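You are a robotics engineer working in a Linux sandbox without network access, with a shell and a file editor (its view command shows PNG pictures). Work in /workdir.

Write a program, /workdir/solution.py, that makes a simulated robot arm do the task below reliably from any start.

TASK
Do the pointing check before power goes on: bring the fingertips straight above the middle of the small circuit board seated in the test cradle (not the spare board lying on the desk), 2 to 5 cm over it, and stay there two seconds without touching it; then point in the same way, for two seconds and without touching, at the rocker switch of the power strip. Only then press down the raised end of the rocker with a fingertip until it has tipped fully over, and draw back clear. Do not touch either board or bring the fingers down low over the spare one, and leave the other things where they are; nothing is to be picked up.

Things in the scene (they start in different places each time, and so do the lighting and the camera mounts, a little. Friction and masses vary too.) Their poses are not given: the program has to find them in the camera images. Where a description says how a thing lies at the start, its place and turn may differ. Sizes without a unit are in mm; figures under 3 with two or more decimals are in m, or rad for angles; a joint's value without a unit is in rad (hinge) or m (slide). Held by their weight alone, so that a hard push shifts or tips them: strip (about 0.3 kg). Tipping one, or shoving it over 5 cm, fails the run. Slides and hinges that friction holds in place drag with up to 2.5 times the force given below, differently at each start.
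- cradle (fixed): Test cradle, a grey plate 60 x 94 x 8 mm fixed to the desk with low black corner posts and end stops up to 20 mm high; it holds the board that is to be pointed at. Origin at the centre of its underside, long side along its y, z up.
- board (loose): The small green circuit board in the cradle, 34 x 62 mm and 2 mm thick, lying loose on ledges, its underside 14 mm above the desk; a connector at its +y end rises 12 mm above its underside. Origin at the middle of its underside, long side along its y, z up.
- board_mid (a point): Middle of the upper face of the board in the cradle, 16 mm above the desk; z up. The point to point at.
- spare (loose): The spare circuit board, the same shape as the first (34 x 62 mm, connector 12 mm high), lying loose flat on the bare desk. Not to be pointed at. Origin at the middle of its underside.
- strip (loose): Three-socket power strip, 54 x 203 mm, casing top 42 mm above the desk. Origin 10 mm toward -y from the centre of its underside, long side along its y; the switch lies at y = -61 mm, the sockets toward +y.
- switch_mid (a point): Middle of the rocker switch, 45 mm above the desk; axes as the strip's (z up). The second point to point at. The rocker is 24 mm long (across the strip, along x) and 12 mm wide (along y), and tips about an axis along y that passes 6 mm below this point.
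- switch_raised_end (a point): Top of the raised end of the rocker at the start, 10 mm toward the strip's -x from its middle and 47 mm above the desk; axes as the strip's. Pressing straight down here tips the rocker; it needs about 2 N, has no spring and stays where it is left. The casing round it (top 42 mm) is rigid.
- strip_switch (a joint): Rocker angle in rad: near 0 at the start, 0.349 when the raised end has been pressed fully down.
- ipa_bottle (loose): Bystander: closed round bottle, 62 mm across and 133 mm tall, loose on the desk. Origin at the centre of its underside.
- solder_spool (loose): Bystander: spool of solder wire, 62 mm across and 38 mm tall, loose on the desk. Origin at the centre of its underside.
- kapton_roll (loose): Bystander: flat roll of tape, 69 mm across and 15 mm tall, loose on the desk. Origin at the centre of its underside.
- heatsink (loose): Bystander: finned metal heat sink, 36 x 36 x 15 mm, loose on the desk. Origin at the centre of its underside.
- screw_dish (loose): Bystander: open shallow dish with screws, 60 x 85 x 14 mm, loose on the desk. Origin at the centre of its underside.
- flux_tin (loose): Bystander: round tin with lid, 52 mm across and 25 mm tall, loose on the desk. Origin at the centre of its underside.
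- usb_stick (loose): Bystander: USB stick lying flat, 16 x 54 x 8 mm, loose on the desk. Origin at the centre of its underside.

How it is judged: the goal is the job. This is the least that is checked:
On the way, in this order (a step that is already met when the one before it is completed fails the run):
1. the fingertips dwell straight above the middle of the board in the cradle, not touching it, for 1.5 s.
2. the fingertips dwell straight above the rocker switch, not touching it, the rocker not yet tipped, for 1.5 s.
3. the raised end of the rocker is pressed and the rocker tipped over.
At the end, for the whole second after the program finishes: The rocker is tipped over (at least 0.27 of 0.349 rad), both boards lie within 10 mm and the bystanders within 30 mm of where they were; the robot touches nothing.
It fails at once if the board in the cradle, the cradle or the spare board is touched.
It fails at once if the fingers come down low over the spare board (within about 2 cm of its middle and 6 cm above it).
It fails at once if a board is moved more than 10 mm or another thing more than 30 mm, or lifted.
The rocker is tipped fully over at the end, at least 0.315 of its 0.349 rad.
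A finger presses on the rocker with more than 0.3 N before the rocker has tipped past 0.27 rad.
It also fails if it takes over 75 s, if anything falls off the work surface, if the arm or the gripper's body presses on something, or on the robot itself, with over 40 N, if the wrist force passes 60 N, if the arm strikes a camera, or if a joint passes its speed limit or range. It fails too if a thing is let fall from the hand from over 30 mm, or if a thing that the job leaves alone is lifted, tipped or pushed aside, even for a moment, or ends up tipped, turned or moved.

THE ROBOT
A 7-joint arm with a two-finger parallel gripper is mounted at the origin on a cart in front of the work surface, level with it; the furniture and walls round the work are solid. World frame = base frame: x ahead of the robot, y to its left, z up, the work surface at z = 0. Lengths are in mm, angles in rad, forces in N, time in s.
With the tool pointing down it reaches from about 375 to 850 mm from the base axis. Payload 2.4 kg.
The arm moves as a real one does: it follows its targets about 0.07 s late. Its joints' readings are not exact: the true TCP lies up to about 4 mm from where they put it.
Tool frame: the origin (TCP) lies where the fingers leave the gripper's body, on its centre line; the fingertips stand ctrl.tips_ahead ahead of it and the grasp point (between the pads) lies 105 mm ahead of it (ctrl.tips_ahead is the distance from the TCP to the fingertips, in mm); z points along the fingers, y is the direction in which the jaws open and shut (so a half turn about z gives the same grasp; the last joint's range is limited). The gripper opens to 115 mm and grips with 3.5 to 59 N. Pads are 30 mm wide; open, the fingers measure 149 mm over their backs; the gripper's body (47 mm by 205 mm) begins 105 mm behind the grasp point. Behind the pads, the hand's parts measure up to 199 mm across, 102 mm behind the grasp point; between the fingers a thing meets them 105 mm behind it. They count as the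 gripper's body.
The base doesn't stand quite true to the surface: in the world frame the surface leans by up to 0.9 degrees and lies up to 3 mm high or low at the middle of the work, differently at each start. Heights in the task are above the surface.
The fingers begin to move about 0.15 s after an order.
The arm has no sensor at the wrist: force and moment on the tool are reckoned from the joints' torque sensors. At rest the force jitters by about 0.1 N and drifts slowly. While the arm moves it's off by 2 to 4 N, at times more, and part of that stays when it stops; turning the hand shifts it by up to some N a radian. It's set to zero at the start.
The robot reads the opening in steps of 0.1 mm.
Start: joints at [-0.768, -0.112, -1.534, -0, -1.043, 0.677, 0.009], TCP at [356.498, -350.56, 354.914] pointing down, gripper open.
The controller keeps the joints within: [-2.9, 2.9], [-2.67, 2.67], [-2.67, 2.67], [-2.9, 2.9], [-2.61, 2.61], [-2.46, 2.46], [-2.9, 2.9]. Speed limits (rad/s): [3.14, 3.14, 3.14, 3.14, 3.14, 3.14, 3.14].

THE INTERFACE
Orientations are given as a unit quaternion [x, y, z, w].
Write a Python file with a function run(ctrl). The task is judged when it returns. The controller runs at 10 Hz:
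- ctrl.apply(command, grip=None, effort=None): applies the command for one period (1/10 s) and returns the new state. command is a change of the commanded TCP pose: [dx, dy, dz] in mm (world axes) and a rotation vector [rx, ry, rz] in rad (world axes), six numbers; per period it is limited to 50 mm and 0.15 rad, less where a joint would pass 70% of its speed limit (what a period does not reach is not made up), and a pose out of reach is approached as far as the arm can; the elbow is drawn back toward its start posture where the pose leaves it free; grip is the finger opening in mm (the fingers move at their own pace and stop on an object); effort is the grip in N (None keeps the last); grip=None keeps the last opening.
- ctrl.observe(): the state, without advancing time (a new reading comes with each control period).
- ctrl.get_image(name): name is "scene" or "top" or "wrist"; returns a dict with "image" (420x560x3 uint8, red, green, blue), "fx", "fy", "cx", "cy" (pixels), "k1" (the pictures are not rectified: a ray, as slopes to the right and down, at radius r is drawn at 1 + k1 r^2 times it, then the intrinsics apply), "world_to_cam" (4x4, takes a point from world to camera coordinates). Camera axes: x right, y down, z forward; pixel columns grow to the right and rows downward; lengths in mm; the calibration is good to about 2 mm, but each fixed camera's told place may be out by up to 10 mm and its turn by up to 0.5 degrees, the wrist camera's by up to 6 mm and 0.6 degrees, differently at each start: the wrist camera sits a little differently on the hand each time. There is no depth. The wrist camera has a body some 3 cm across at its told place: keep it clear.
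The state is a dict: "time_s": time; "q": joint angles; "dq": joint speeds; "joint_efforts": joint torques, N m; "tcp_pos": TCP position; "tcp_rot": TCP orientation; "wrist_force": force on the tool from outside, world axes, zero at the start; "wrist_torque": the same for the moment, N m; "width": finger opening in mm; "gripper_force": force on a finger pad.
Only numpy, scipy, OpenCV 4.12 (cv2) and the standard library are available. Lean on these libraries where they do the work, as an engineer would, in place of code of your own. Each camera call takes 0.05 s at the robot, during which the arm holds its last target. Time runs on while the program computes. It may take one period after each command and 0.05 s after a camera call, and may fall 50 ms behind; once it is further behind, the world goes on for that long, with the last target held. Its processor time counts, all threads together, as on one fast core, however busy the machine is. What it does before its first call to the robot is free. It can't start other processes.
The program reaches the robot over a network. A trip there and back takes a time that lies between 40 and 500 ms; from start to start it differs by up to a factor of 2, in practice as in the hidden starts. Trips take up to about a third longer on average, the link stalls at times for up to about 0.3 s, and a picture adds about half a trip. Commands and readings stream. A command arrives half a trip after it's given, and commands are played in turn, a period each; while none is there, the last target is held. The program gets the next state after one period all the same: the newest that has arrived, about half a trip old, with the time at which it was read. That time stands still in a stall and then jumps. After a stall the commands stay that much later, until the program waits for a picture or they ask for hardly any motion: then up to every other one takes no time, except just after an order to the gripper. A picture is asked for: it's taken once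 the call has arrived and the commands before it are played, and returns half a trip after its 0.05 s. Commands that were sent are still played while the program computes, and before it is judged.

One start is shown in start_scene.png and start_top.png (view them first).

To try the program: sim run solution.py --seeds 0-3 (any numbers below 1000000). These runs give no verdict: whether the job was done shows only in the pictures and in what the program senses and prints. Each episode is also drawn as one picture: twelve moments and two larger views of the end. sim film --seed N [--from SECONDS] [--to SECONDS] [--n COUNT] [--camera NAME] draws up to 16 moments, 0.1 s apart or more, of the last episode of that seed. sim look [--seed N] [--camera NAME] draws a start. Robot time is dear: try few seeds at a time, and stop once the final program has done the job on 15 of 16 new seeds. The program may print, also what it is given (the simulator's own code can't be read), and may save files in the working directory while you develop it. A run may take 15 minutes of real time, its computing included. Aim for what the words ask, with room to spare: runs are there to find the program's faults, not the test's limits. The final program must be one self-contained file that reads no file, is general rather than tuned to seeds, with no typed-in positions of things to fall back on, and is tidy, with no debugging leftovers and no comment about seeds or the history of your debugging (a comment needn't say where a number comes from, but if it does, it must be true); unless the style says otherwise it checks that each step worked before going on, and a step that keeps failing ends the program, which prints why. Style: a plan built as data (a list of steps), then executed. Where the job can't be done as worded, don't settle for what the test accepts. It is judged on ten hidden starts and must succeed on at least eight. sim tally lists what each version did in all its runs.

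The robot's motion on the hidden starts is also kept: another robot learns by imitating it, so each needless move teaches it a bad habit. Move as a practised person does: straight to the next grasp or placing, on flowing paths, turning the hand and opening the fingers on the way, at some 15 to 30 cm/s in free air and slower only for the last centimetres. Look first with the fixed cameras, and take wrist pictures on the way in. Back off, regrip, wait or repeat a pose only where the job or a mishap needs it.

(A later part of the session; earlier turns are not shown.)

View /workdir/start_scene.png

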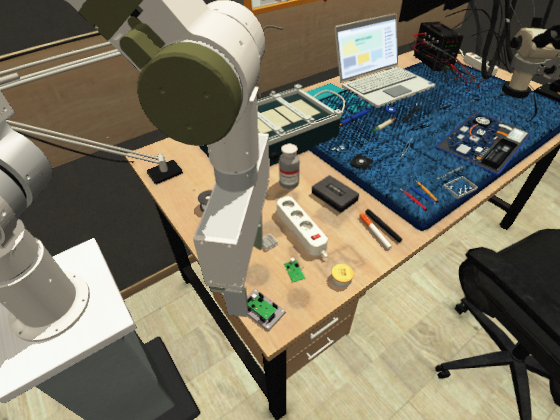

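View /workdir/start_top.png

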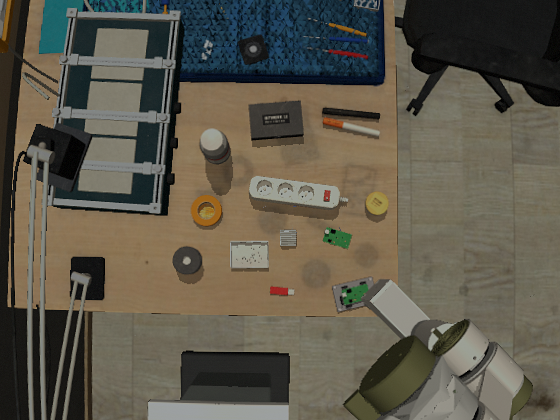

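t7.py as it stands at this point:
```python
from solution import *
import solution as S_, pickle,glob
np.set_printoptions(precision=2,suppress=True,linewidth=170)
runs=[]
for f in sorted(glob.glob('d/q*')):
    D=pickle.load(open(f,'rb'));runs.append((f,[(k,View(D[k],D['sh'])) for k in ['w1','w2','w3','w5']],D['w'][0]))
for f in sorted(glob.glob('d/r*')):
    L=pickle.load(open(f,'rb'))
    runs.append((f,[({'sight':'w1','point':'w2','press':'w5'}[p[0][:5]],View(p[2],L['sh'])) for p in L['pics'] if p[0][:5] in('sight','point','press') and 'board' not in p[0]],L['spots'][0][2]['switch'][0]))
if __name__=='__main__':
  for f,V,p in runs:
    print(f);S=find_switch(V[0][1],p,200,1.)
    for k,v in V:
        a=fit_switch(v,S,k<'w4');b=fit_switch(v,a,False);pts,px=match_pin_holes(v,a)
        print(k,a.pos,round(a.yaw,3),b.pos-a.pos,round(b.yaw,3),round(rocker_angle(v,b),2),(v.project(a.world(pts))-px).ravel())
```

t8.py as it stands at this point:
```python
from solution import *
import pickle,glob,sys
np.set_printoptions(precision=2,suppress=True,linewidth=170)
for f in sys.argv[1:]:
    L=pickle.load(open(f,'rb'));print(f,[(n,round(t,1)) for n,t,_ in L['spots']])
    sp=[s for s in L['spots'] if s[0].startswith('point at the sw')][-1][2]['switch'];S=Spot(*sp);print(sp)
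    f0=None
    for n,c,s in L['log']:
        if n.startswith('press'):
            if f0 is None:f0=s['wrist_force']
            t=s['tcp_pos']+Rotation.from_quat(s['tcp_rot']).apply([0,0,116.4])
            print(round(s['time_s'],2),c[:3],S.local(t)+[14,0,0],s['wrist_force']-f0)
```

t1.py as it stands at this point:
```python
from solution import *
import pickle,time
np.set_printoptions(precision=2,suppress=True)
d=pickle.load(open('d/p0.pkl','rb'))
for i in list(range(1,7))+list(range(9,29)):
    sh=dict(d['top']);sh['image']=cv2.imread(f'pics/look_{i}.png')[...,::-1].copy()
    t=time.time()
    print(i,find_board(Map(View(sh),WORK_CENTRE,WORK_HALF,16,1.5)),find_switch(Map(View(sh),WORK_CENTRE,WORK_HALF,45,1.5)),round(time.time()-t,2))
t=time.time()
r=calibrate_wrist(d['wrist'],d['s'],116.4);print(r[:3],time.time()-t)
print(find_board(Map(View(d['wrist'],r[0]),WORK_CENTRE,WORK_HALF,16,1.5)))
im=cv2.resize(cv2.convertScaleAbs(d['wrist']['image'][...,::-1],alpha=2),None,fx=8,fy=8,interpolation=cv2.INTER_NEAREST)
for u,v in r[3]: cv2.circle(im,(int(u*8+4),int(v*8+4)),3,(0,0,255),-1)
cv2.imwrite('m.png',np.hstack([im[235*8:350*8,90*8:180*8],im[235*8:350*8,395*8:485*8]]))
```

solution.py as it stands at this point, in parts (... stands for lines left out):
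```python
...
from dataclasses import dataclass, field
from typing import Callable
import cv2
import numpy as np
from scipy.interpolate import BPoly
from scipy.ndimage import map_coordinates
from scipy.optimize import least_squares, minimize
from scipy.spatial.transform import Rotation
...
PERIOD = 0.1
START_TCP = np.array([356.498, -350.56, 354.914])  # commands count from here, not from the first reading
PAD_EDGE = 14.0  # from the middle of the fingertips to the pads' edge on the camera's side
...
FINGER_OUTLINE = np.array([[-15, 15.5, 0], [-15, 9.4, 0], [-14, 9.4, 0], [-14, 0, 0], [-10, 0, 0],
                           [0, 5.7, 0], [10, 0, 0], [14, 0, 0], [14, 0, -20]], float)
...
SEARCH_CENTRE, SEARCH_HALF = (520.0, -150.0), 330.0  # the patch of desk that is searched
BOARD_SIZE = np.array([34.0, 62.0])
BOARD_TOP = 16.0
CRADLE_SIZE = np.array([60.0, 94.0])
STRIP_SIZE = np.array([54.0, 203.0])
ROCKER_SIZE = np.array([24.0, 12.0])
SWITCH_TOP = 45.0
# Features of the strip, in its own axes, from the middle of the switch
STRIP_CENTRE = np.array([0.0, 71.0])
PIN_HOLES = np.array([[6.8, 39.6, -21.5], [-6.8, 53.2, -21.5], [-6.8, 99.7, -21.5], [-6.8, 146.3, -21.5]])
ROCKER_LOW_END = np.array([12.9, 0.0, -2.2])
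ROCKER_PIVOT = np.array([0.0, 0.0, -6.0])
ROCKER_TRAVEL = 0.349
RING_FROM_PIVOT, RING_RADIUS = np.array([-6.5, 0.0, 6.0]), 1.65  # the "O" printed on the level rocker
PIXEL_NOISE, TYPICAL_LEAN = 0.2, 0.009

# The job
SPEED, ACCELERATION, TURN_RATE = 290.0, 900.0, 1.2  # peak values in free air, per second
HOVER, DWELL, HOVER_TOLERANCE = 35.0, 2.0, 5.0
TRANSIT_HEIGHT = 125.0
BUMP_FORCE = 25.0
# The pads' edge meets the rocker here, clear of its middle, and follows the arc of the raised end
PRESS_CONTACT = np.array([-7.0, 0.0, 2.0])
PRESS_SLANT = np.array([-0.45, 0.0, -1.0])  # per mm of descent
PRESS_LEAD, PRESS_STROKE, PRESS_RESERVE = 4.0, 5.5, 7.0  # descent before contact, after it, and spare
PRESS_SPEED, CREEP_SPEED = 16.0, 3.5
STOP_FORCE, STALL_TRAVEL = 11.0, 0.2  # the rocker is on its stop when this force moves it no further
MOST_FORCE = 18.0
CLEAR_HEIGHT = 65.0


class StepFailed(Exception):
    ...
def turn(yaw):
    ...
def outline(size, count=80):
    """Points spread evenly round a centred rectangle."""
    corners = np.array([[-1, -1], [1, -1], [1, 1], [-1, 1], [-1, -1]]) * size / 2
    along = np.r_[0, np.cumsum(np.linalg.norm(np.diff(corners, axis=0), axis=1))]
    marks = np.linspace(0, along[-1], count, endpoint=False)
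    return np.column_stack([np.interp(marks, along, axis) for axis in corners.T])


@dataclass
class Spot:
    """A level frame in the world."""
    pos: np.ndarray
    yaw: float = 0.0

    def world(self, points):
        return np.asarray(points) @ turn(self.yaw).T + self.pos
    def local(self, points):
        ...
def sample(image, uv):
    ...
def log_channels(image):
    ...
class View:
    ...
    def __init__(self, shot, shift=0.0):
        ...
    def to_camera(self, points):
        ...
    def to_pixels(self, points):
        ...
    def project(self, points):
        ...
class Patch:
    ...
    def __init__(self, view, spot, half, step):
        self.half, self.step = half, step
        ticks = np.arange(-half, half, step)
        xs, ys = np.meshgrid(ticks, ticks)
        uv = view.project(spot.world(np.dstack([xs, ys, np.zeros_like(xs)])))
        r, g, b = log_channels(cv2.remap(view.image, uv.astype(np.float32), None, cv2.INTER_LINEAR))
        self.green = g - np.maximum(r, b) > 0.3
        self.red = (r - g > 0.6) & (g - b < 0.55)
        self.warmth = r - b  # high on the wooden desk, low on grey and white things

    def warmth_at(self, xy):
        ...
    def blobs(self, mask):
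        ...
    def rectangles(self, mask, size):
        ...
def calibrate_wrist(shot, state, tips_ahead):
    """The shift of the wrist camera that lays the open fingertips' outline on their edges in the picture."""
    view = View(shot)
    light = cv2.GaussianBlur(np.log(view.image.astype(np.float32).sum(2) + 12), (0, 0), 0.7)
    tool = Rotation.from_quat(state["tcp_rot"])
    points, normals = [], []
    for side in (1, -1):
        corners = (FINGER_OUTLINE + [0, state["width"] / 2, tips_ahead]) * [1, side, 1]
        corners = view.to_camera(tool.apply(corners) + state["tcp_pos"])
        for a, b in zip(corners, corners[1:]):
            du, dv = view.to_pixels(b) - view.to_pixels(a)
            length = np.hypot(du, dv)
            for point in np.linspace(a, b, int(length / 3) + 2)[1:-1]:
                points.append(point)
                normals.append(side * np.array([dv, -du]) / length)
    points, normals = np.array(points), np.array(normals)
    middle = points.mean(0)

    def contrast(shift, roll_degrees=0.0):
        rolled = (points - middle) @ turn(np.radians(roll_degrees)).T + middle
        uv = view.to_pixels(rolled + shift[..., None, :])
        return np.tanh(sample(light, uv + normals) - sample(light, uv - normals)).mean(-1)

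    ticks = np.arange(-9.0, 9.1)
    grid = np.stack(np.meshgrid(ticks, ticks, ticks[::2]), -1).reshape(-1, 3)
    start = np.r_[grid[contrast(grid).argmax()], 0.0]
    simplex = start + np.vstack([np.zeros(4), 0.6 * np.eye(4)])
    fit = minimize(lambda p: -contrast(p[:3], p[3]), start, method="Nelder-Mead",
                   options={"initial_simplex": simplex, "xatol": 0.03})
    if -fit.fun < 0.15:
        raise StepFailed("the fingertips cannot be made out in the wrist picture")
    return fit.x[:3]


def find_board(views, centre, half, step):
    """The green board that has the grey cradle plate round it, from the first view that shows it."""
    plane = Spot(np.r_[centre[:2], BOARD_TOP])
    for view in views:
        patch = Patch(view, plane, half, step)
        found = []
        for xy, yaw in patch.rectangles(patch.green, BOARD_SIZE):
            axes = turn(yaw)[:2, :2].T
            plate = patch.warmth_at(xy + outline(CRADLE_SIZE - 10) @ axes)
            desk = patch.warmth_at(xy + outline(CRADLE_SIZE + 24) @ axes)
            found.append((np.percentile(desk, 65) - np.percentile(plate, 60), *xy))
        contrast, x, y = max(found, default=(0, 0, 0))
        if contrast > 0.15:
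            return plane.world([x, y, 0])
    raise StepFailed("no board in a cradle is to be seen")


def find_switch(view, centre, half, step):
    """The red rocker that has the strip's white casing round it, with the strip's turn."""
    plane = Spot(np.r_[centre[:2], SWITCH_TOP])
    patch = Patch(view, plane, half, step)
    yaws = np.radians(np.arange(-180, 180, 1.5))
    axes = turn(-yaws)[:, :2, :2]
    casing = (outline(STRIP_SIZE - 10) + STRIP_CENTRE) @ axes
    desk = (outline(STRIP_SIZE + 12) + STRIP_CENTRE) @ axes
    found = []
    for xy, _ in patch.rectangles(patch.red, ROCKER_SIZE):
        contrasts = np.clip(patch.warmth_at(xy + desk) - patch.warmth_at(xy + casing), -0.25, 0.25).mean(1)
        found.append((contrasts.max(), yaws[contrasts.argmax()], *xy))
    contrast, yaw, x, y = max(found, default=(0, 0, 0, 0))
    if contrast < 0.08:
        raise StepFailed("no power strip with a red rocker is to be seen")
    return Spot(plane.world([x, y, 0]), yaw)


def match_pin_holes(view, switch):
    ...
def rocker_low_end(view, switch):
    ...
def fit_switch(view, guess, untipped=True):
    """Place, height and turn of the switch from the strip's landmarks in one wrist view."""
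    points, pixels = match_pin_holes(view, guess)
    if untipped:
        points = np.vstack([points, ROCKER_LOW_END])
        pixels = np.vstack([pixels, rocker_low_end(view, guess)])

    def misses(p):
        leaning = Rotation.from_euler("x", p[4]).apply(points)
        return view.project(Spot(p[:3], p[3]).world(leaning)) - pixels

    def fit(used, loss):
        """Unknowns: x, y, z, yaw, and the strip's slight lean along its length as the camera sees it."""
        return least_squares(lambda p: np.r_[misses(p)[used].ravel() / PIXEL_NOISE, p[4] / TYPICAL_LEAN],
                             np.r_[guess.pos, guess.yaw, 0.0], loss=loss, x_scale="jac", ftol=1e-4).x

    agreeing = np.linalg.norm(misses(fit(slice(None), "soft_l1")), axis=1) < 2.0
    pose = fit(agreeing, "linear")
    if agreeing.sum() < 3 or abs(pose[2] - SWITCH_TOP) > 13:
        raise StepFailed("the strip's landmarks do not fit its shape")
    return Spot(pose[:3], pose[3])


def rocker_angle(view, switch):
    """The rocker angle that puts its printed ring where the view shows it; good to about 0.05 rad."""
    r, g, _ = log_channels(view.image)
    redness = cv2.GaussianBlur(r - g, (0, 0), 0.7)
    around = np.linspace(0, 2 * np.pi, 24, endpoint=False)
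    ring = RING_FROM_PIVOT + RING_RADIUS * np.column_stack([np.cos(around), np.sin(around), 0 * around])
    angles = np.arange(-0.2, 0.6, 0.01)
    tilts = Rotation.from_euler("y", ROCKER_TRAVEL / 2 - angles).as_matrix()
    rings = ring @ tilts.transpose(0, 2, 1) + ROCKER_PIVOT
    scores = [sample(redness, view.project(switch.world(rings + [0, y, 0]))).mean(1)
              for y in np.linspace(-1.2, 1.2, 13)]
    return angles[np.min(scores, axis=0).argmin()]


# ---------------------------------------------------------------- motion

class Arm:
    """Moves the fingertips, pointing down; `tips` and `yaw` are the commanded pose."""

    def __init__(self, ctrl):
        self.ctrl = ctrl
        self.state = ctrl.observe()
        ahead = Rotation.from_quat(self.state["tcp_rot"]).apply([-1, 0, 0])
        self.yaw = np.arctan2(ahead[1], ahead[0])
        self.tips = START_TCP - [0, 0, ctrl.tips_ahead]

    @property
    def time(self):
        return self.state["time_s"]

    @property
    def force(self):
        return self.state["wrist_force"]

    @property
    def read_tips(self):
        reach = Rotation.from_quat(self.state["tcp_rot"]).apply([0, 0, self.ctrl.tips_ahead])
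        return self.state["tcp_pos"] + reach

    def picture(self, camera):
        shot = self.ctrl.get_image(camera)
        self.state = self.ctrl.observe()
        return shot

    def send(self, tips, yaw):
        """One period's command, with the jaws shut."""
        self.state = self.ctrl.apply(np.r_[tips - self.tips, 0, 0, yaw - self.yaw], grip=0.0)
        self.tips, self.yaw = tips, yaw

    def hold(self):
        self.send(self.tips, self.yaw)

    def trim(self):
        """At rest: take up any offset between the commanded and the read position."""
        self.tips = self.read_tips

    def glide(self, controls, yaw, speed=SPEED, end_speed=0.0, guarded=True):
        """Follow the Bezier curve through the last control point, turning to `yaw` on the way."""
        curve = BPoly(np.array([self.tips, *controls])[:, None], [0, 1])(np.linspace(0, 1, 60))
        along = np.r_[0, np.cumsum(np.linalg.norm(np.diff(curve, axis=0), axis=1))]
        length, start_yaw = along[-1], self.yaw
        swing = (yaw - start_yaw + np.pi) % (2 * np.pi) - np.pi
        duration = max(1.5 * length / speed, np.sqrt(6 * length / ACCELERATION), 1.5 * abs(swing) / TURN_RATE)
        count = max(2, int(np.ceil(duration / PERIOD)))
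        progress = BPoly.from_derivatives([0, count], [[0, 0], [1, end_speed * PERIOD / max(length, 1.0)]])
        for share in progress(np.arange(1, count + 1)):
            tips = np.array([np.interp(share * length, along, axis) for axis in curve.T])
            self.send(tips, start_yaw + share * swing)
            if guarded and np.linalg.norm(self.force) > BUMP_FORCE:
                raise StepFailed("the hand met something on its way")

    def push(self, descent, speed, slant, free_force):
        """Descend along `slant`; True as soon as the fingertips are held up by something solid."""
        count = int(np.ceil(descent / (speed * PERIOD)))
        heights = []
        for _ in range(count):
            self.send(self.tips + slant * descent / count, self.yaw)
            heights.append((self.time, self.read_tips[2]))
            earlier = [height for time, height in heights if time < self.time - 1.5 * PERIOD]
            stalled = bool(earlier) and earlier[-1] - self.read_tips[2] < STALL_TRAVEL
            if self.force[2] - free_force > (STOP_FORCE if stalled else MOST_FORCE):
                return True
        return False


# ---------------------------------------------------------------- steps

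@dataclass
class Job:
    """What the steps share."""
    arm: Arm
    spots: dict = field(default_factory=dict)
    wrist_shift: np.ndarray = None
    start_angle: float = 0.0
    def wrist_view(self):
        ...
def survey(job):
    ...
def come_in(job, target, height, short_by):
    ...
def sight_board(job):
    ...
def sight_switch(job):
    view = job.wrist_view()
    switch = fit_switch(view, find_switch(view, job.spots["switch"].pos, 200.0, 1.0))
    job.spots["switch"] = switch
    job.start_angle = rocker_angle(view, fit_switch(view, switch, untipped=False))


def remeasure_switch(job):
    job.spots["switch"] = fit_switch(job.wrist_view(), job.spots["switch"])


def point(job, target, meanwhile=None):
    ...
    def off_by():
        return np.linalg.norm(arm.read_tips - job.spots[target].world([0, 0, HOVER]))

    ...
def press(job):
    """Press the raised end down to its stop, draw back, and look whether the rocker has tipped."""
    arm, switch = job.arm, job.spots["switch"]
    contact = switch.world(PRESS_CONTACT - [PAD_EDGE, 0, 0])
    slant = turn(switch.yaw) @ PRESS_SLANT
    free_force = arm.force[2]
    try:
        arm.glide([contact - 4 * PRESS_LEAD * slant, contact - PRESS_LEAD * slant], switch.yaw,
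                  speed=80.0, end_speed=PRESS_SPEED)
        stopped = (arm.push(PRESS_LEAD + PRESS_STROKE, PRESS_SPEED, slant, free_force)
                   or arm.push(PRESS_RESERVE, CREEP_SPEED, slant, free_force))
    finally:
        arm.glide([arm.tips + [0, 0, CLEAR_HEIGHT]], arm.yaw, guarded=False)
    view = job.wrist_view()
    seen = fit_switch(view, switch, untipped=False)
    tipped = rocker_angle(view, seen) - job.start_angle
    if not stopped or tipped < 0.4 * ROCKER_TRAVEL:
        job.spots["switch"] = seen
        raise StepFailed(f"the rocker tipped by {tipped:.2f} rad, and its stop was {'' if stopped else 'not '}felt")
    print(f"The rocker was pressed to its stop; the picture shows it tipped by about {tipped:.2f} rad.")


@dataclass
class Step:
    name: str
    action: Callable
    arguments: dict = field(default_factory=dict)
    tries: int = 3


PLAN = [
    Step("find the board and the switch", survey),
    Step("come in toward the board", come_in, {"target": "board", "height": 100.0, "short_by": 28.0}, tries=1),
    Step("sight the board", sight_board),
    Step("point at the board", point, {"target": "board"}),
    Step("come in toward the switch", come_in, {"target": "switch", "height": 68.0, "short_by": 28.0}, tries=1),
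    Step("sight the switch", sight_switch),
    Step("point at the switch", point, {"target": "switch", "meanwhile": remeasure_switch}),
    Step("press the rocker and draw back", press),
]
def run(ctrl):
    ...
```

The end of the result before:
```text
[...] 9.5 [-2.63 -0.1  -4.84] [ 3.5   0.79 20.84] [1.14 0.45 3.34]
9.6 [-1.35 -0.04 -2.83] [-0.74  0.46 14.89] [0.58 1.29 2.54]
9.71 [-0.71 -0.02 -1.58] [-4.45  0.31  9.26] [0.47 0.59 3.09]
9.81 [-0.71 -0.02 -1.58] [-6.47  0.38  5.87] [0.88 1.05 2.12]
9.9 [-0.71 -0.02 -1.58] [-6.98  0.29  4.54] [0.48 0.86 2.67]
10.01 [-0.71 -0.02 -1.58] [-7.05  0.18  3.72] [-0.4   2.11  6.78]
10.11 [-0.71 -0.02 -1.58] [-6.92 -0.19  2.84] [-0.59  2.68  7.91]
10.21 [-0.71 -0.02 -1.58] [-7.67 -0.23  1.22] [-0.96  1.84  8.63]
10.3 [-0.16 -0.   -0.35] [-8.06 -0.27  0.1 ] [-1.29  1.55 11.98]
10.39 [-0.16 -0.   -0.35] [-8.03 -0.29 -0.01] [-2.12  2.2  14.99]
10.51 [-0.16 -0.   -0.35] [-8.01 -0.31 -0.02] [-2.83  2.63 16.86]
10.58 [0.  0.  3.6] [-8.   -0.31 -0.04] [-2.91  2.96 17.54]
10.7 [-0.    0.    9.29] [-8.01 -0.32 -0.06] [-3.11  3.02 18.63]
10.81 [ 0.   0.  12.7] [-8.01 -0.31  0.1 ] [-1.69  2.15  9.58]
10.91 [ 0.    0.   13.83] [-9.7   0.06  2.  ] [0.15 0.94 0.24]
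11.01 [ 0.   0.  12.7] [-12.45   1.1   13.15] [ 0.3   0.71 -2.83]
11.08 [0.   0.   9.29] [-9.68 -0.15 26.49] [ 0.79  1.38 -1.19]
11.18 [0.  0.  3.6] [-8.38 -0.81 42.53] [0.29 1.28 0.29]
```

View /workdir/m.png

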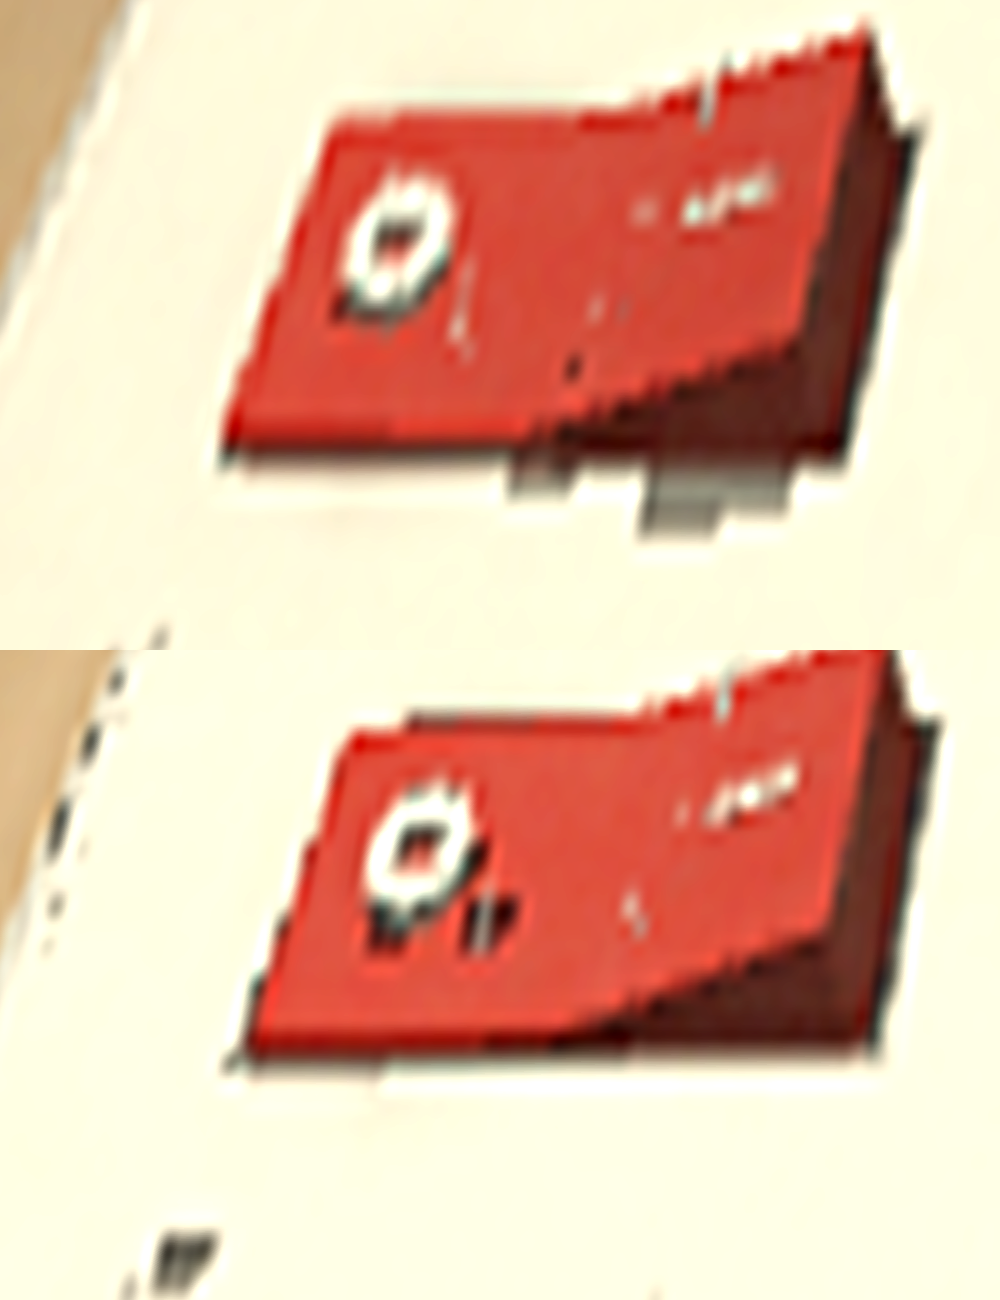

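```bash
cd /workdir; python3 - <<'E'
s=open('solution.py').read()
def rep(a,b):
    global s
    assert s.count(a)==1,a
    s=s.replace(a,b)
rep("ROCKER_PIVOT = np.array([0.0, 0.0, -6.0])","ROCKER_PIVOT = np.array([0.4, 0.0, -6.0])")
rep('''RING_FROM_PIVOT, RING_RADIUS = np.array([-6.5, 0.0, 6.0]), 1.65  # the "O" printed on the level rocker
PIXEL_NOISE, TYPICAL_LEAN = 0.2, 0.009
''','''# The "O" on the half that is pressed, once that half lies level on its stop
RING_FROM_PIVOT, RING_RADIUS = np.array([-7.7, 0.0, 4.0]), 1.65
PIXEL_NOISE, TYPICAL_LEAN = 0.2, 0.009  # weights for the fit of these features
''')
rep("ROCKER_TRAVEL / 2 - angles","ROCKER_TRAVEL - angles")
rep("good to about 0.05 rad","a coarse measure")
rep("np.arange(-0.2, 0.6, 0.01)","np.arange(-0.3, 0.7, 0.01)")
rep("[-7.0, 0.0, 2.0]","[-6.5, 0.0, 2.0]")
rep("= 4.0, 5.5, 7.0","= 4.0, 6.0, 7.0")
rep("= 35.0, 2.0, 5.0","= 34.0, 2.0, 5.0")
rep("SWITCH_TOP) > 13","SWITCH_TOP) > 16")
rep("tipped < 0.4 * ROCKER_TRAVEL","tipped < ROCKER_TRAVEL / 2")
rep('''    job.spots["switch"] = fit_switch(job.wrist_view(), job.spots["switch"])
''','''    """A closer look from a hand at rest; the sighting on the way in stands if this one fails."""
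    try:
        job.spots["switch"] = fit_switch(job.wrist_view(), job.spots["switch"])
    except StepFailed as failure:
        print(f"Keeping the earlier sighting of the switch: {failure}")
''')
rep('''        return np.linalg.norm(arm.read_tips - job.spots[target].world([0, 0, HOVER]))
''','''        """Distance from the place over the target; height has more room, so it counts half."""
        x, y, z = job.spots[target].local(arm.read_tips)
        return np.linalg.norm([x, y, (z - HOVER) / 2])
''')
rep('''        raise StepFailed(f"the rocker tipped by {tipped:.2f} rad, and its stop was {'' if stopped else 'not '}felt")''',
'''        raise StepFailed(f"the rocker tipped by only {tipped:.2f} rad" if stopped else "no stop was felt")''')
open('solution.py','w').write(s)
E
python3 t7.py | awk '{print $1,$0}' | cut -c1-90 | grep -E "w1|w5"
echo 'PLAN[3].arguments["meanwhile"]=lambda job: job.wrist_view()' > extra.txt
cat solution.py extra.txt wrap.txt > dev.py; mkdir d/old; mv d/r* d/old; for s in 14 17 20 23; do sim run dev.py --seeds $s; done
```

```text
w1 w1 [ 598.95 -326.15   42.57] -0.195 [ 0.3  -0.06  0.6 ] -0.192 0.05 [ 0.45 -0.03  0.32 
w5 w5 [ 601.7  -327.06   43.39] -0.173 [ 0. -0.  0.] -0.173 0.38 [ 0.4  -0.21  0.29  0.03 
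w1 w1 [ 543.35 -174.11   40.88] 0.105 [0.07 0.05 0.06] 0.106 0.01 [-0.19  0.08 -0.08  0.15
w5 w5 [ 545.89 -174.14   40.59] 0.124 [-0.  0. -0.] 0.124 0.38 [ 0.01 -0.07  0.02  0.12  0
w1 w1 [ 638.17 -269.62   37.35] 0.024 [ 0.72 -0.03  1.51] 0.03 0.12 [ 0.6   0.3   0.57  0.
w1 w1 [ 638.22 -269.64   37.29] 0.025 [ 0.64 -0.05  1.37] 0.03 0.13 [ 0.53  0.19  0.69  0.
w1 w1 [ 638.19 -269.57   37.11] 0.026 [ 0.7  -0.1   1.59] 0.031 0.15 [ 0.51  0.23  0.58  0
w1 w1 [ 642.66 -177.87   39.12] -0.175 [ 0.19 -0.02  0.01] -0.173 0.02 [ 0.25  0.08  0.43 
w1 w1 [ 642.85 -178.16   39.92] -0.173 [ 0.05  0.16 -0.32] -0.172 0.02 [ 0.4  -0.05  0.41 
w1 w1 [ 642.81 -178.17   39.72] -0.173 [ 0.06  0.06 -0.2 ] -0.172 0.02 [ 0.35 -0.04  0.32 
w1 w1 [ 663.3  -150.87   41.63] -0.169 [ 0.29 -0.03  0.59] -0.166 0.0 [ 0.15  0.17  0.3   
w5 w5 [ 663.48 -151.21   42.56] -0.167 [ 0. -0.  0.] -0.167 0.36 [-0.13  0.09 -0.06  0.04 
w1 w1 [ 580.48 -129.49   40.69] 0.178 [ 0.11 -0.04  0.37] 0.178 -0.02 [-0.01 -0.04  0.14  
w5 w5 [ 581.05 -129.72   42.17] 0.181 [-0. -0. -0.] 0.181 0.28 [-0.16 -0.08 -0.01  0.17  0
w1 w1 [ 638.19 -269.62   37.44] 0.024 [ 0.75 -0.03  1.59] 0.03 0.13 [ 0.55  0.34  0.55  0.
w5 w5 [ 639.78 -270.29   38.31] 0.039 [-0.  0. -0.] 0.039 0.61 [ 0.34 -0.22  0.42 -0.04  0
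w1 w1 [ 642.66 -177.87   39.12] -0.175 [ 0.19 -0.02  0.01] -0.173 0.02 [ 0.25  0.08  0.43 
w5 w5 [ 643.03 -178.13   39.99] -0.17 [ 0.01 -0.01 -0.01] -0.17 0.65 [ 0.09 -0.11  0.03  0
seed 14: ran (13.0 s, 0.12 s of it while the program computed)
  peaks (forces smoothed over 0.04 s; joint_speed as a share of its limit): {'wrist_N': 19.28, 'joint_speed': 0.31}
  printed:
    The rocker was pressed to its stop; the picture shows it tipped by about 0.56 rad.
    Pointing check done.
    d/r92180207_602.pkl
seed 14 drawn, picture: /workdir/pics/film_10_14.png
1 run
seed 17: ran (14.07 s, 0.08 s of it while the program computed)
  peaks (forces smoothed over 0.04 s; joint_speed as a share of its limit): {'wrist_N': 13.58, 'joint_speed': 0.24}
  printed:
    The rocker was pressed to its stop; the picture shows it tipped by about 0.66 rad.
    Pointing check done.
    d/r92180607_645.pkl
seed 17 drawn, picture: /workdir/pics/film_11_17.png
1 run
seed 20: ran (13.32 s, 0.07 s of it while the program computed)
  peaks (forces smoothed over 0.04 s; joint_speed as a share of its limit): {'wrist_N': 19.35, 'joint_speed': 0.24}
  printed:
    The rocker was pressed to its stop; the picture shows it tipped by about 0.48 rad.
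    Pointing check done.
    d/r92180997_589.pkl
seed 20 drawn, picture: /workdir/pics/film_12_20.png
1 run
seed 23: ran (12.84 s, 0.09 s of it while the program computed)
  peaks (forces smoothed over 0.04 s; joint_speed as a share of its limit): {'wrist_N': 20.35, 'joint_speed': 0.21}
  printed:
    The rocker was pressed to its stop; the picture shows it tipped by about 0.53 rad.
    Pointing check done.
    d/r92181405_561.pkl
seed 23 drawn, picture: /workdir/pics/film_13_23.png
1 run
```

```bash
cd /workdir; cat > t12.py <<'E'
from solution import *
import pickle,glob,sys
np.set_printoptions(precision=2,suppress=True,linewidth=170)
rows=[];B=[]
for f in sys.argv[1:]:
    L=pickle.load(open(f,'rb'));r=[]
    S=Spot(*L['spots'][-1][2]['switch']);Bd=Spot(*L['spots'][-1][2]['board'])
    for n,c,im,st in L['pics']:
        v=View(im,L['sh'])
        if n in('sight the switch','press the rocker and draw back'):
            a=fit_switch(v,S,False)
            xs,ys=np.meshgrid(np.arange(-16,16,.075),np.arange(-8,8,.075))
            im=cv2.remap(v.image,v.project(a.world(np.dstack([xs,ys,0*xs]))).astype(np.float32),None,cv2.INTER_CUBIC)
            im[:,::40]=im[:,::40]//2+np.array([0,100,100],np.uint8);r.append(im);print(f,n[:5],a.pos-S.pos,a.yaw-S.yaw,rocker_angle(v,a),len(match_pin_holes(v,a)[0]))
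        if n=='point at the board':
            t=st['tcp_pos']+Rotation.from_quat(st['tcp_rot']).apply([0,0,116.4]);print('tips rel board',Bd.local(t))
            xs,ys=np.meshgrid(np.arange(-64,64,.3),np.arange(-64,64,.3));T=Spot(np.r_[t[:2],8],Bd.yaw)
            im=cv2.remap(v.image,v.project(T.world(np.dstack([xs,ys,0*xs]))).astype(np.float32),None,cv2.INTER_CUBIC);im=cv2.convertScaleAbs(im,alpha=1.6)
            cv2.drawMarker(im,(213,213),(255,0,0),0,400,1);B.append(im)
    rows.append(np.vstack(r[:2]+B[-1:]))
cv2.imwrite('m.png',np.hstack(rows)[...,::-1])
E
python3 t12.py d/r*.pkl;  python3 t8.py d/r*.pkl | awk 'NR%1==0' | cut -c1-200 | grep -vE "^\S+ \[-[1-4]\.[0-9]+ +-?0\.[0-9]* +-[2-6]"
```

View /workdir/m.png

```text
tips rel board [-0.07  0.22 33.35]
d/r92180207_602.pkl sight [0.65 0.04 0.11] 0.002864053684320411 0.07000000000000034 4
d/r92180207_602.pkl press [ 1.66 -1.29 -0.07] 0.014687224959696349 0.6300000000000008 4
tips rel board [ 0.31 -0.12 33.92]
d/r92180607_645.pkl sight [ 0.07 -0.29 -0.49] -0.0027563482628218602 0.030000000000000304 4
d/r92180607_645.pkl press [-0.06 -0.32 -0.36] -0.0016130553028584835 0.6900000000000008 4
tips rel board [ 0.23 -0.28 33.67]
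d/r92180997_589.pkl sight [ 0.55  0.5  -0.26] 0.00437099354550789 0.12000000000000038 4
d/r92180997_589.pkl press [ 0.56 -0.08 -0.31] 0.006462960193889837 0.6000000000000008 4
tips rel board [ 0.07 -0.05 33.32]
d/r92181405_561.pkl sight [ 0.03  0.45 -2.43] 3.488113056920872e-06 0.06000000000000033 4
d/r92181405_561.pkl press [-0.06 -0.09 -1.94] 0.0016517909828586974 0.5900000000000007 4
d/r92180207_602.pkl [('find the board and the switch', 0.4), ('come in toward the board', 1.8), ('sight the board', 2.1), ('point at the board', 4.9), ('come in toward the switch', 6.1), ('sight the s
(array([ 602.18, -339.36,   40.46]), np.float64(0.1344348856288409))
9.18 [-1.04 -0.13 -1.23] [13.8  -0.24 33.03] [0. 0. 0.]
9.86 [-0.64 -0.09 -1.43] [-2.93  1.19  9.81] [ 1.11 -0.87  0.1 ]
9.97 [-0.64 -0.09 -1.43] [-5.56  1.2   5.8 ] [-0.3   0.96  0.38]
10.08 [-0.64 -0.09 -1.43] [-5.94  1.05  4.53] [0.42 2.01 2.54]
10.18 [-0.64 -0.09 -1.43] [-5.67  0.67  4.25] [-0.32  1.81  4.88]
10.28 [-0.64 -0.09 -1.43] [-5.98  0.18  3.18] [-0.31  1.77  7.03]
10.37 [-0.64 -0.09 -1.43] [-6.66  0.16  1.91] [-1.41  0.77  6.91]
10.47 [-0.64 -0.09 -1.43] [-7.21  0.08  0.6 ] [-1.03  1.73 10.21]
10.58 [-0.16 -0.02 -0.35] [-7.23  0.07  0.47] [-1.4   2.55 14.47]
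10.68 [-0.16 -0.02 -0.35] [-7.26  0.03  0.31] [-2.04  3.46 18.37]
10.78 [0.  0.  3.6] [-7.24  0.03  0.29] [-2.4   3.65 19.11]
10.88 [0.   0.   9.29] [-7.23  0.02  0.26] [-2.42  4.03 19.69]
10.98 [ 0.   0.  12.7] [-7.06 -0.3   0.59] [-0.45  2.3   7.89]
11.07 [ 0.    0.   13.83] [-8.87  0.2   2.44] [ 1.57 -0.86 -2.6 ]
11.18 [ 0.   0.  12.7] [-11.25   1.77  13.95] [-1.36 -0.33 -3.71]
11.28 [0.   0.   9.29] [-8.27 -0.58 31.9 ] [ 1.47  0.14 -2.  ]
11.38 [0.  0.  3.6] [-7.87 -0.88 46.59] [ 0.65 -0.96 -3.09]
d/r92180607_645.pkl [('find the board and the switch', 0.6), ('come in toward the board', 1.8), ('sight the board', 2.1), ('point at the board', 5.2), ('come in toward the switch', 6.4), ('sight the s
(array([ 645.58, -180.3 ,   42.87]), np.float64(-0.0611205518416345))
9.78 [-1.09  0.1  -1.26] [14.3  -0.45 33.58] [0. 0. 0.]
10.48 [-0.64  0.04 -1.43] [-1.45  1.21 12.77] [ 0.54 -1.66  1.15]
10.59 [-0.64  0.04 -1.43] [-4.78  0.83  7.8 ] [ 1.42 -2.21  1.97]
10.69 [-0.64  0.04 -1.43] [-6.2   0.46  5.25] [-0.53 -1.54  0.88]
10.78 [-0.64  0.04 -1.43] [-6.5   0.24  4.25] [ 0.24 -0.64  1.13]
10.89 [-0.64  0.04 -1.43] [-6.79  0.07  2.96] [-0.22 -2.12  1.17]
10.98 [-0.64  0.04 -1.43] [-7.16 -0.02  1.6 ] [-0.15 -1.32  1.77]
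11.09 [-0.64  0.04 -1.43] [-7.24 -0.06  1.02] [-0.4  -0.01  5.79]
11.18 [-0.16  0.01 -0.35] [-7.85 -0.07  0.04] [-1.1  -0.09  7.13]
11.28 [-0.16  0.01 -0.35] [-8.78 -0.07 -1.6 ] [-1.09 -0.37  7.83]
11.39 [-0.16  0.01 -0.35] [-9.02 -0.1  -2.38] [-1.29 -0.33  8.74]
11.49 [-0.16  0.01 -0.35] [-8.97 -0.12 -2.41] [-1.65 -0.3  10.39]
11.58 [-0.16  0.01 -0.35] [-8.97 -0.08 -2.46] [-1.81 -0.18 11.42]
11.68 [ 0.  -0.   3.6] [-9.   -0.1  -2.48] [-2.13 -0.33 12.47]
11.79 [0.   0.   9.29] [-8.97 -0.09 -2.47] [-2.15 -0.38 13.93]
11.88 [ 0.   0.  12.7] [-8.97 -0.09 -2.47] [-1.72 -0.43 12.41]
11.96 [ 0.    0.   13.83] [-9.   -0.11 -2.27] [-0.47 -0.68  4.23]
12.09 [ 0.   0.  12.7] [-12.82   0.57   4.09] [-0.52 -0.25 -1.45]
12.18 [0.   0.   9.29] [-11.17   0.    18.25] [-1.11 -0.26 -1.89]
12.28 [0.  0.  3.6] [-8.75 -0.48 35.26] [-0.58 -0.71 -0.49]
d/r92180997_589.pkl [('find the board and the switch', 0.5), ('come in toward the board', 1.8), ('sight the board', 2.1), ('point at the board', 5.1), ('come in toward the switch', 6.1), ('sight the s
(array([ 589.74, -213.87,   41.54]), np.float64(0.0029414919995799406))
9.33 [-1.11 -0.07 -1.18] [14.35  0.86 32.6 ] [0. 0. 0.]
10.03 [-0.64 -0.   -1.43] [-3.3   0.11 11.4 ] [ 0.84 -0.2   1.88]
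10.14 [-0.64 -0.   -1.43] [-6.19  0.28  6.96] [0.65 0.59 1.15]
10.23 [-0.64 -0.   -1.43] [-6.27 -0.04  5.36] [1.35 0.77 0.79]
10.32 [-0.64 -0.   -1.43] [-5.83 -0.36  4.62] [0.83 1.24 1.01]
10.44 [-0.64 -0.   -1.43] [-6.04 -0.43  3.48] [0.39 1.15 4.34]
10.54 [-0.64 -0.   -1.43] [-6.69 -0.44  2.41] [0.04 1.03 5.11]
10.64 [-0.64 -0.   -1.43] [-7.47 -0.46  0.9 ] [-0.3   1.35  6.64]
10.74 [-0.16 -0.   -0.35] [-7.73 -0.52  0.06] [-0.79  1.97 10.57]
10.83 [-0.16 -0.   -0.35] [-7.69 -0.56 -0.12] [-1.9   2.83 16.3 ]
10.94 [-0.16 -0.   -0.35] [-7.72 -0.55 -0.21] [-2.34  3.48 18.77]
11.04 [0.  0.  3.6] [-7.7  -0.56 -0.21] [-2.84  3.45 19.62]
11.14 [0.   0.   9.29] [-7.7  -0.58 -0.23] [-3.09  3.54 20.98]
11.24 [ 0.   0.  12.7] [-7.72 -0.57 -0.08] [-1.79  2.87 12.91]
11.32 [ 0.    0.   13.83] [-7.79 -0.84  0.63] [1.5  0.82 0.44]
11.44 [ 0.   0.  12.7] [-12.82   0.74  10.47] [-0.96 -0.55 -4.82]
11.54 [0.   0.   9.29] [-9.21 -0.68 27.79] [ 0.2   0.17 -0.48]
11.64 [0.  0.  3.6] [-8.26 -1.02 43.21] [ 0.57  2.13 -1.11]
d/r92181405_561.pkl [('find the board and the switch', 0.4), ('come in toward the board', 1.6), ('sight the board', 1.9), ('point at the board', 4.7), ('come in toward the switch', 5.8), ('sight the s
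(array([ 561.71, -197.65,   42.9 ]), np.float64(-0.16496115563183958))
9.0 [-1.09  0.15 -1.17] [14.19  0.36 32.32] [0. 0. 0.]
9.7 [-0.63  0.11 -1.43] [-4.14  0.07  9.58] [-1.97  0.06  0.78]
9.8 [-0.63  0.11 -1.43] [-6.48  0.11  6.15] [-1.84  0.62  1.59]
9.89 [-0.63  0.11 -1.43] [-6.25 -0.07  4.78] [-1.56  0.36  1.31]
9.98 [-0.63  0.11 -1.43] [-5.93 -0.22  4.05] [-1.85  0.73  3.28]
10.1 [-0.63  0.11 -1.43] [-6.12 -0.23  3.49] [-1.86  1.73  7.42]
10.2 [-0.63  0.11 -1.43] [-6.98 -0.25  2.14] [-1.65  1.92  9.18]
10.3 [-0.63  0.11 -1.43] [-7.72 -0.29  0.66] [-1.2   0.54  7.84]
10.39 [-0.16  0.03 -0.35] [-7.84 -0.31  0.19] [-1.59  1.52 13.13]
10.51 [-0.16  0.03 -0.35] [-7.83 -0.3   0.05] [-2.55  2.54 19.49]
10.6 [0.  0.  3.6] [-7.82 -0.29  0.05] [-2.82  2.59 20.4 ]
10.69 [0.   0.   9.29] [-7.82 -0.31  0.03] [-3.03  2.75 21.43]
10.8 [ 0.   0.  12.7] [-7.86 -0.29  0.17] [-1.41  1.54 10.11]
10.9 [ 0.    0.   13.83] [-9.45 -0.21  2.19] [ 1.32  0.21 -1.43]
11.0 [ 0.   0.  12.7] [-12.04   0.16  13.69] [-0.17  0.41 -2.55]
11.09 [0.   0.   9.29] [-8.71 -0.47 29.41] [-1.35 -0.55 -2.13]
11.2 [0.  0.  3.6] [-8.17 -0.51 45.25] [-0.59 -0.33 -0.83]
```

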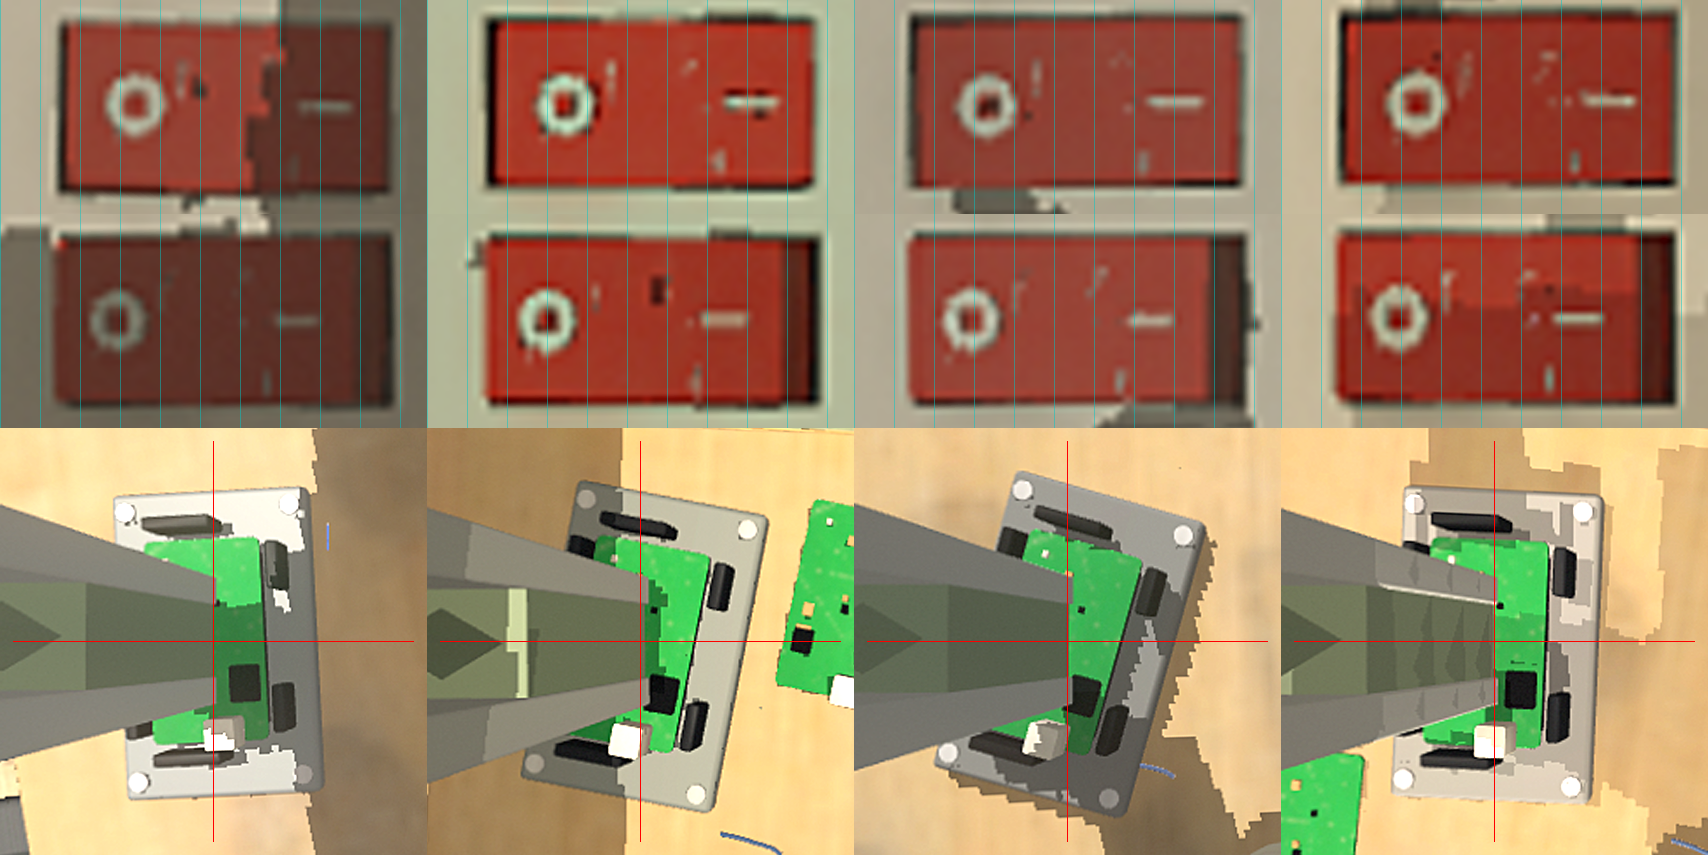

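```bash
cd /workdir; python3 - <<'E'
s=open('solution.py').read()
def rep(a,b):
    global s
    assert s.count(a)==1,a
    s=s.replace(a,b)
def between(a,b): return s[s.index(a):s.index(b)]
rep(between("ROCKER_PIVOT = ","PIXEL_NOISE, TYP"),"")
rep("# weights for the fit of these features\n",'''# weights for the fit of these features
RING_RADIUS = 1.65  # the "O" printed on the rocker's raised half
RING_SHIFT = 1.3  # how far the wrist camera sees it move when the rocker tips fully over
''')
rep(between("def rocker_angle","# ---------------------------------------------------------------- motion"),'''def ring_position(view, switch):
    """Where along the rocker the view shows its printed ring."""
    r, g, _ = log_channels(view.image)
    redness = cv2.GaussianBlur(r - g, (0, 0), 0.7)
    around = np.linspace(0, 2 * np.pi, 24, endpoint=False)
    ring = RING_RADIUS * np.column_stack([np.cos(around), np.sin(around), np.zeros_like(around)])
    places = np.stack(np.meshgrid(np.arange(-9, -3, 0.05), np.arange(-1.5, 1.6, 0.25), 0.0), -1).reshape(-1, 3)
    scores = sample(redness, view.project(switch.world(places[:, None] + ring))).mean(1)
    return places[scores.argmin(), 0]


''')
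rep("    start_angle: float = 0.0","    ring_at_start: float = 0.0")
rep("job.start_angle = rocker_angle(","job.ring_at_start = ring_position(")
rep(between("    tipped = rocker_angle","@dataclass\nclass Step:"),'''    moved = job.ring_at_start - ring_position(view, seen)
    if not stopped or moved < 0.6 * RING_SHIFT:
        job.spots["switch"] = seen
        raise StepFailed(f"the rocker's mark moved only {moved:.1f} mm" if stopped else "no stop was felt")
    print(f"The rocker was pressed to its stop; its mark moved {moved:.2f} mm (about {RING_SHIFT} when fully over).")


''')
rep("self.red = (r - g > 0.6) & (g - b < 0.55)","self.red = (r - g > 0.45) & (r - 2 * g + b > 0.3)")
open('solution.py','w').write(s)
E
mv d/old/* d/
cat > t13.py <<'E'
from solution import *
import pickle,glob
np.set_printoptions(precision=2,suppress=True,linewidth=170)
obs=[];n=0
for f in sorted(glob.glob('d/r*')):
    L=pickle.load(open(f,'rb'));zs=[s['tcp_pos'][2]+Rotation.from_quat(s['tcp_rot']).apply([0,0,116.4])[2] for k,c,s in L['log'] if k.startswith('press')]
    if not zs: continue
    z=min(zs)+2.0;S=Spot(*L['spots'][-1][2]['switch']);o=[];ring=[];seen=set()
    for k,c,im,st in L['pics']:
        v=View(im,L['sh'])
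        if k in('sight the switch','point at the switch') and k not in seen:
            seen.add(k);a=fit_switch(v,S);obs.append((n,v,a,np.vstack([match_pin_holes(v,a)[1],rocker_low_end(v,a)]),z));o.append(a.pos[2]-z)
        if k[:5] in('sight','press') and 'board' not in k: ring.append(ring_position(v,fit_switch(v,S,False)))
    n+=1;print(f,round(z,1),np.array(o),round(ring[0]-ring[-1],2))
def model(m):
    d=m[0];return np.array([[d,m[1]-d,m[4]],[-d,m[1]+d,m[4]],[-d,m[2]+d,m[4]],[-d,m[3]+d,m[4]],[12.9,0,-2.2]])
def res(x):
    M=model(x[:5]);T=x[5:5+2*n].reshape(-1,2);P=x[5+2*n:].reshape(-1,4);r=[T.ravel()/.009,[(x[4]+21.5)/1.5]]
    for (i,v,a,px,z),p in zip(obs,P):
        r.append((v.project(Spot(p[:3],p[3]).world(Rotation.from_rotvec([*T[i],0]).apply(M)))-px).ravel()/.2);r.append([(p[2]-z)/1.])
    return np.concatenate(r)
x=least_squares(res,np.r_[6.8,46.4,92.9,139.5,-21.5,np.zeros(2*n),np.concatenate([np.r_[o[2].pos,o[2].yaw] for o in obs])],x_scale='jac');print(x.x[:5],np.std(x.fun))
E
python3 t13.py
cat > t14.py <<'E'
import re,pickle,glob
src=open('solution.py').read().replace("        contrast, x, y = max(found","        print('  B',np.round(sorted(f[0] for f in found),2),end='')\n        contrast, x, y = max(found").replace("    contrast, yaw, x, y = max(","    print('  S',np.round(sorted(f[0] for f in found),2),end='')\n    contrast, yaw, x, y = max(").replace("    if -fit.fun < 0.15","    print(' F',round(-fit.fun,2),fit.x.round(1),end='')\n    if -fit.fun < 0.15")
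exec(src)
def T(f,*a):
    try: f(*a)
    except StepFailed as e: print(' none',end='')
d=pickle.load(open('d/p0.pkl','rb'))
for i in list(range(1,7))+list(range(9,29)):
    sh=dict(d['top']);sh['image']=cv2.imread(f'pics/look_{i}.png')[...,::-1].copy()
    T(find_board,[View(sh)],SEARCH_CENTRE,SEARCH_HALF,1.5);T(find_switch,View(sh),SEARCH_CENTRE,SEARCH_HALF,1.5);print()
for f in sorted(glob.glob('d/r*')):
    L=pickle.load(open(f,'rb'));P=L['pics'];sp=L['spots'][0][2]
    calibrate_wrist(P[1][2],P[1][3],116.4);T(find_board,[View(P[1][2],L['sh'])],SEARCH_CENTRE,SEARCH_HALF,1.5)
    v=View(P[2][2],L['sh']);T(find_board,[v],sp['board'][0],90,.6)
    b=L['spots'][2][2]['board'][0];r,g,bl=log_channels(v.image);print(' green',np.percentile(sample(g-np.maximum(r,bl),v.project(b+np.c_[outline(np.array([14,40.])),np.zeros(80)])),[25,50]).round(2),end='')
    T(find_switch,View([p for p in P if p[0]=='sight the switch'][0][2],L['sh']),sp['switch'][0],200,1.);print()
E
python3 t14.py
```

```text
d/r92176881_663.pkl 43.9 [-1.92  0.2 ] 1.3
d/r92176898_581.pkl 41.8 [-0.91  0.33] 1.15
d/r92179017_638.pkl 39.3 [-1.56 -1.64] 1.25
d/r92179028_643.pkl 40.7 [-1.54  0.76] 1.45
d/r92180207_602.pkl 42.7 [-2.87 -1.66] 1.3
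d/r92180607_645.pkl 42.4 [-0.39  0.14] 1.3
d/r92180997_589.pkl 43.3 [-3.   -1.62] 1.1
d/r92181405_561.pkl 44.9 [-3.95 -2.06] 1.2
[  6.79  46.3   92.62 139.03 -21.73] 0.5825592847180447
  B [0.02 0.4 ]  S [0.22]
  B [-0.02  0.42]  S [0.23]
  B [0.01 0.37]  S [0.21]
  B [0.02 0.38]  S [0.21]
  B [-0.02  0.41]  S [0.05 0.23]
  B [0.01 0.37]  S [0.22]
  B [0.   0.38]  S [0.22]
  B [0.04 0.41]  S [0.24]
  B [0.01] none  S [0.23]
  B [-0.01  0.36]  S [0.22]
  B [0.01 0.35]  S [0.2]
  B [0.02 0.44]  S [0.23]
  B [0.02 0.41]  S [0.21]
  B [-0.01  0.35]  S [0.21]
  B [0.   0.39]  S [0.22]
  B [0.   0.36]  S [0.24]
  B [0.01 0.37]  S [0.22]
  B [-0.05  0.38]  S [0.24]
  B [-0.01  0.4 ]  S [0.21]
  B [0.   0.37]  S [0.21]
  B [-0.01  0.27]  S [0.21]
  B [0.01 0.36]  S [0.2]
  B [-0.01  0.39]  S [0.21]
  B [-0.01  0.39]  S [0.21]
  B [0.03 0.38]  S [0.23]
  B [-0.01  0.32]  S [0.21]
 F 0.6 [-0.4  0.7 -3.5 -0.1]  B [0.01 0.4 ]  B [0.4] green [0.62 0.64]  S [0.17]
 F 0.63 [0.8 4.1 1.1 0.3]  B [0.02 0.42]  B [0.42] green [0.71 0.73]  S [0.14]
 F 0.66 [-0.3 -2.2  3.2 -0.3]  B [-0.    0.46]  B [0.47] green [0.69 0.71]  S [0.18]
 F 0.53 [-4.5  2.9 -1.3 -0.2]  B [-0.02  0.45]  B [0.44] green [0.69 0.71]  S [0.16]
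 F 0.6 [-0.4  0.7 -3.5 -0.1]  B [0.01 0.4 ]  B [0.4] green [0.62 0.64]  S [0.17]
 F 0.63 [0.8 4.1 1.1 0.3]  B [0.02 0.42]  B [0.42] green [0.71 0.73]  S [0.14]
 F 0.57 [ 0.8  2.5 -1.9 -0. ]  B [-0.01  0.42]  B [0.4] green [0.53 0.59]  S [0.19]
 F 0.63 [-1.1 -2.3 -5.7  0.4]  B [0.46]  B [-0.06  0.46] green [0.8  0.82]  S [0.05 0.17]
 F 0.4 [-0.4  0.8 -3.6 -0.3]  B [0.4]  B [0.41] green [0.66 0.69]  S [0.17]
 F 0.5 [ 0.5  2.8 -5.9  0.2]  B [-0.01  0.43]  B [0.41] green [0.73 0.77]  S [0.04 0.16]
```

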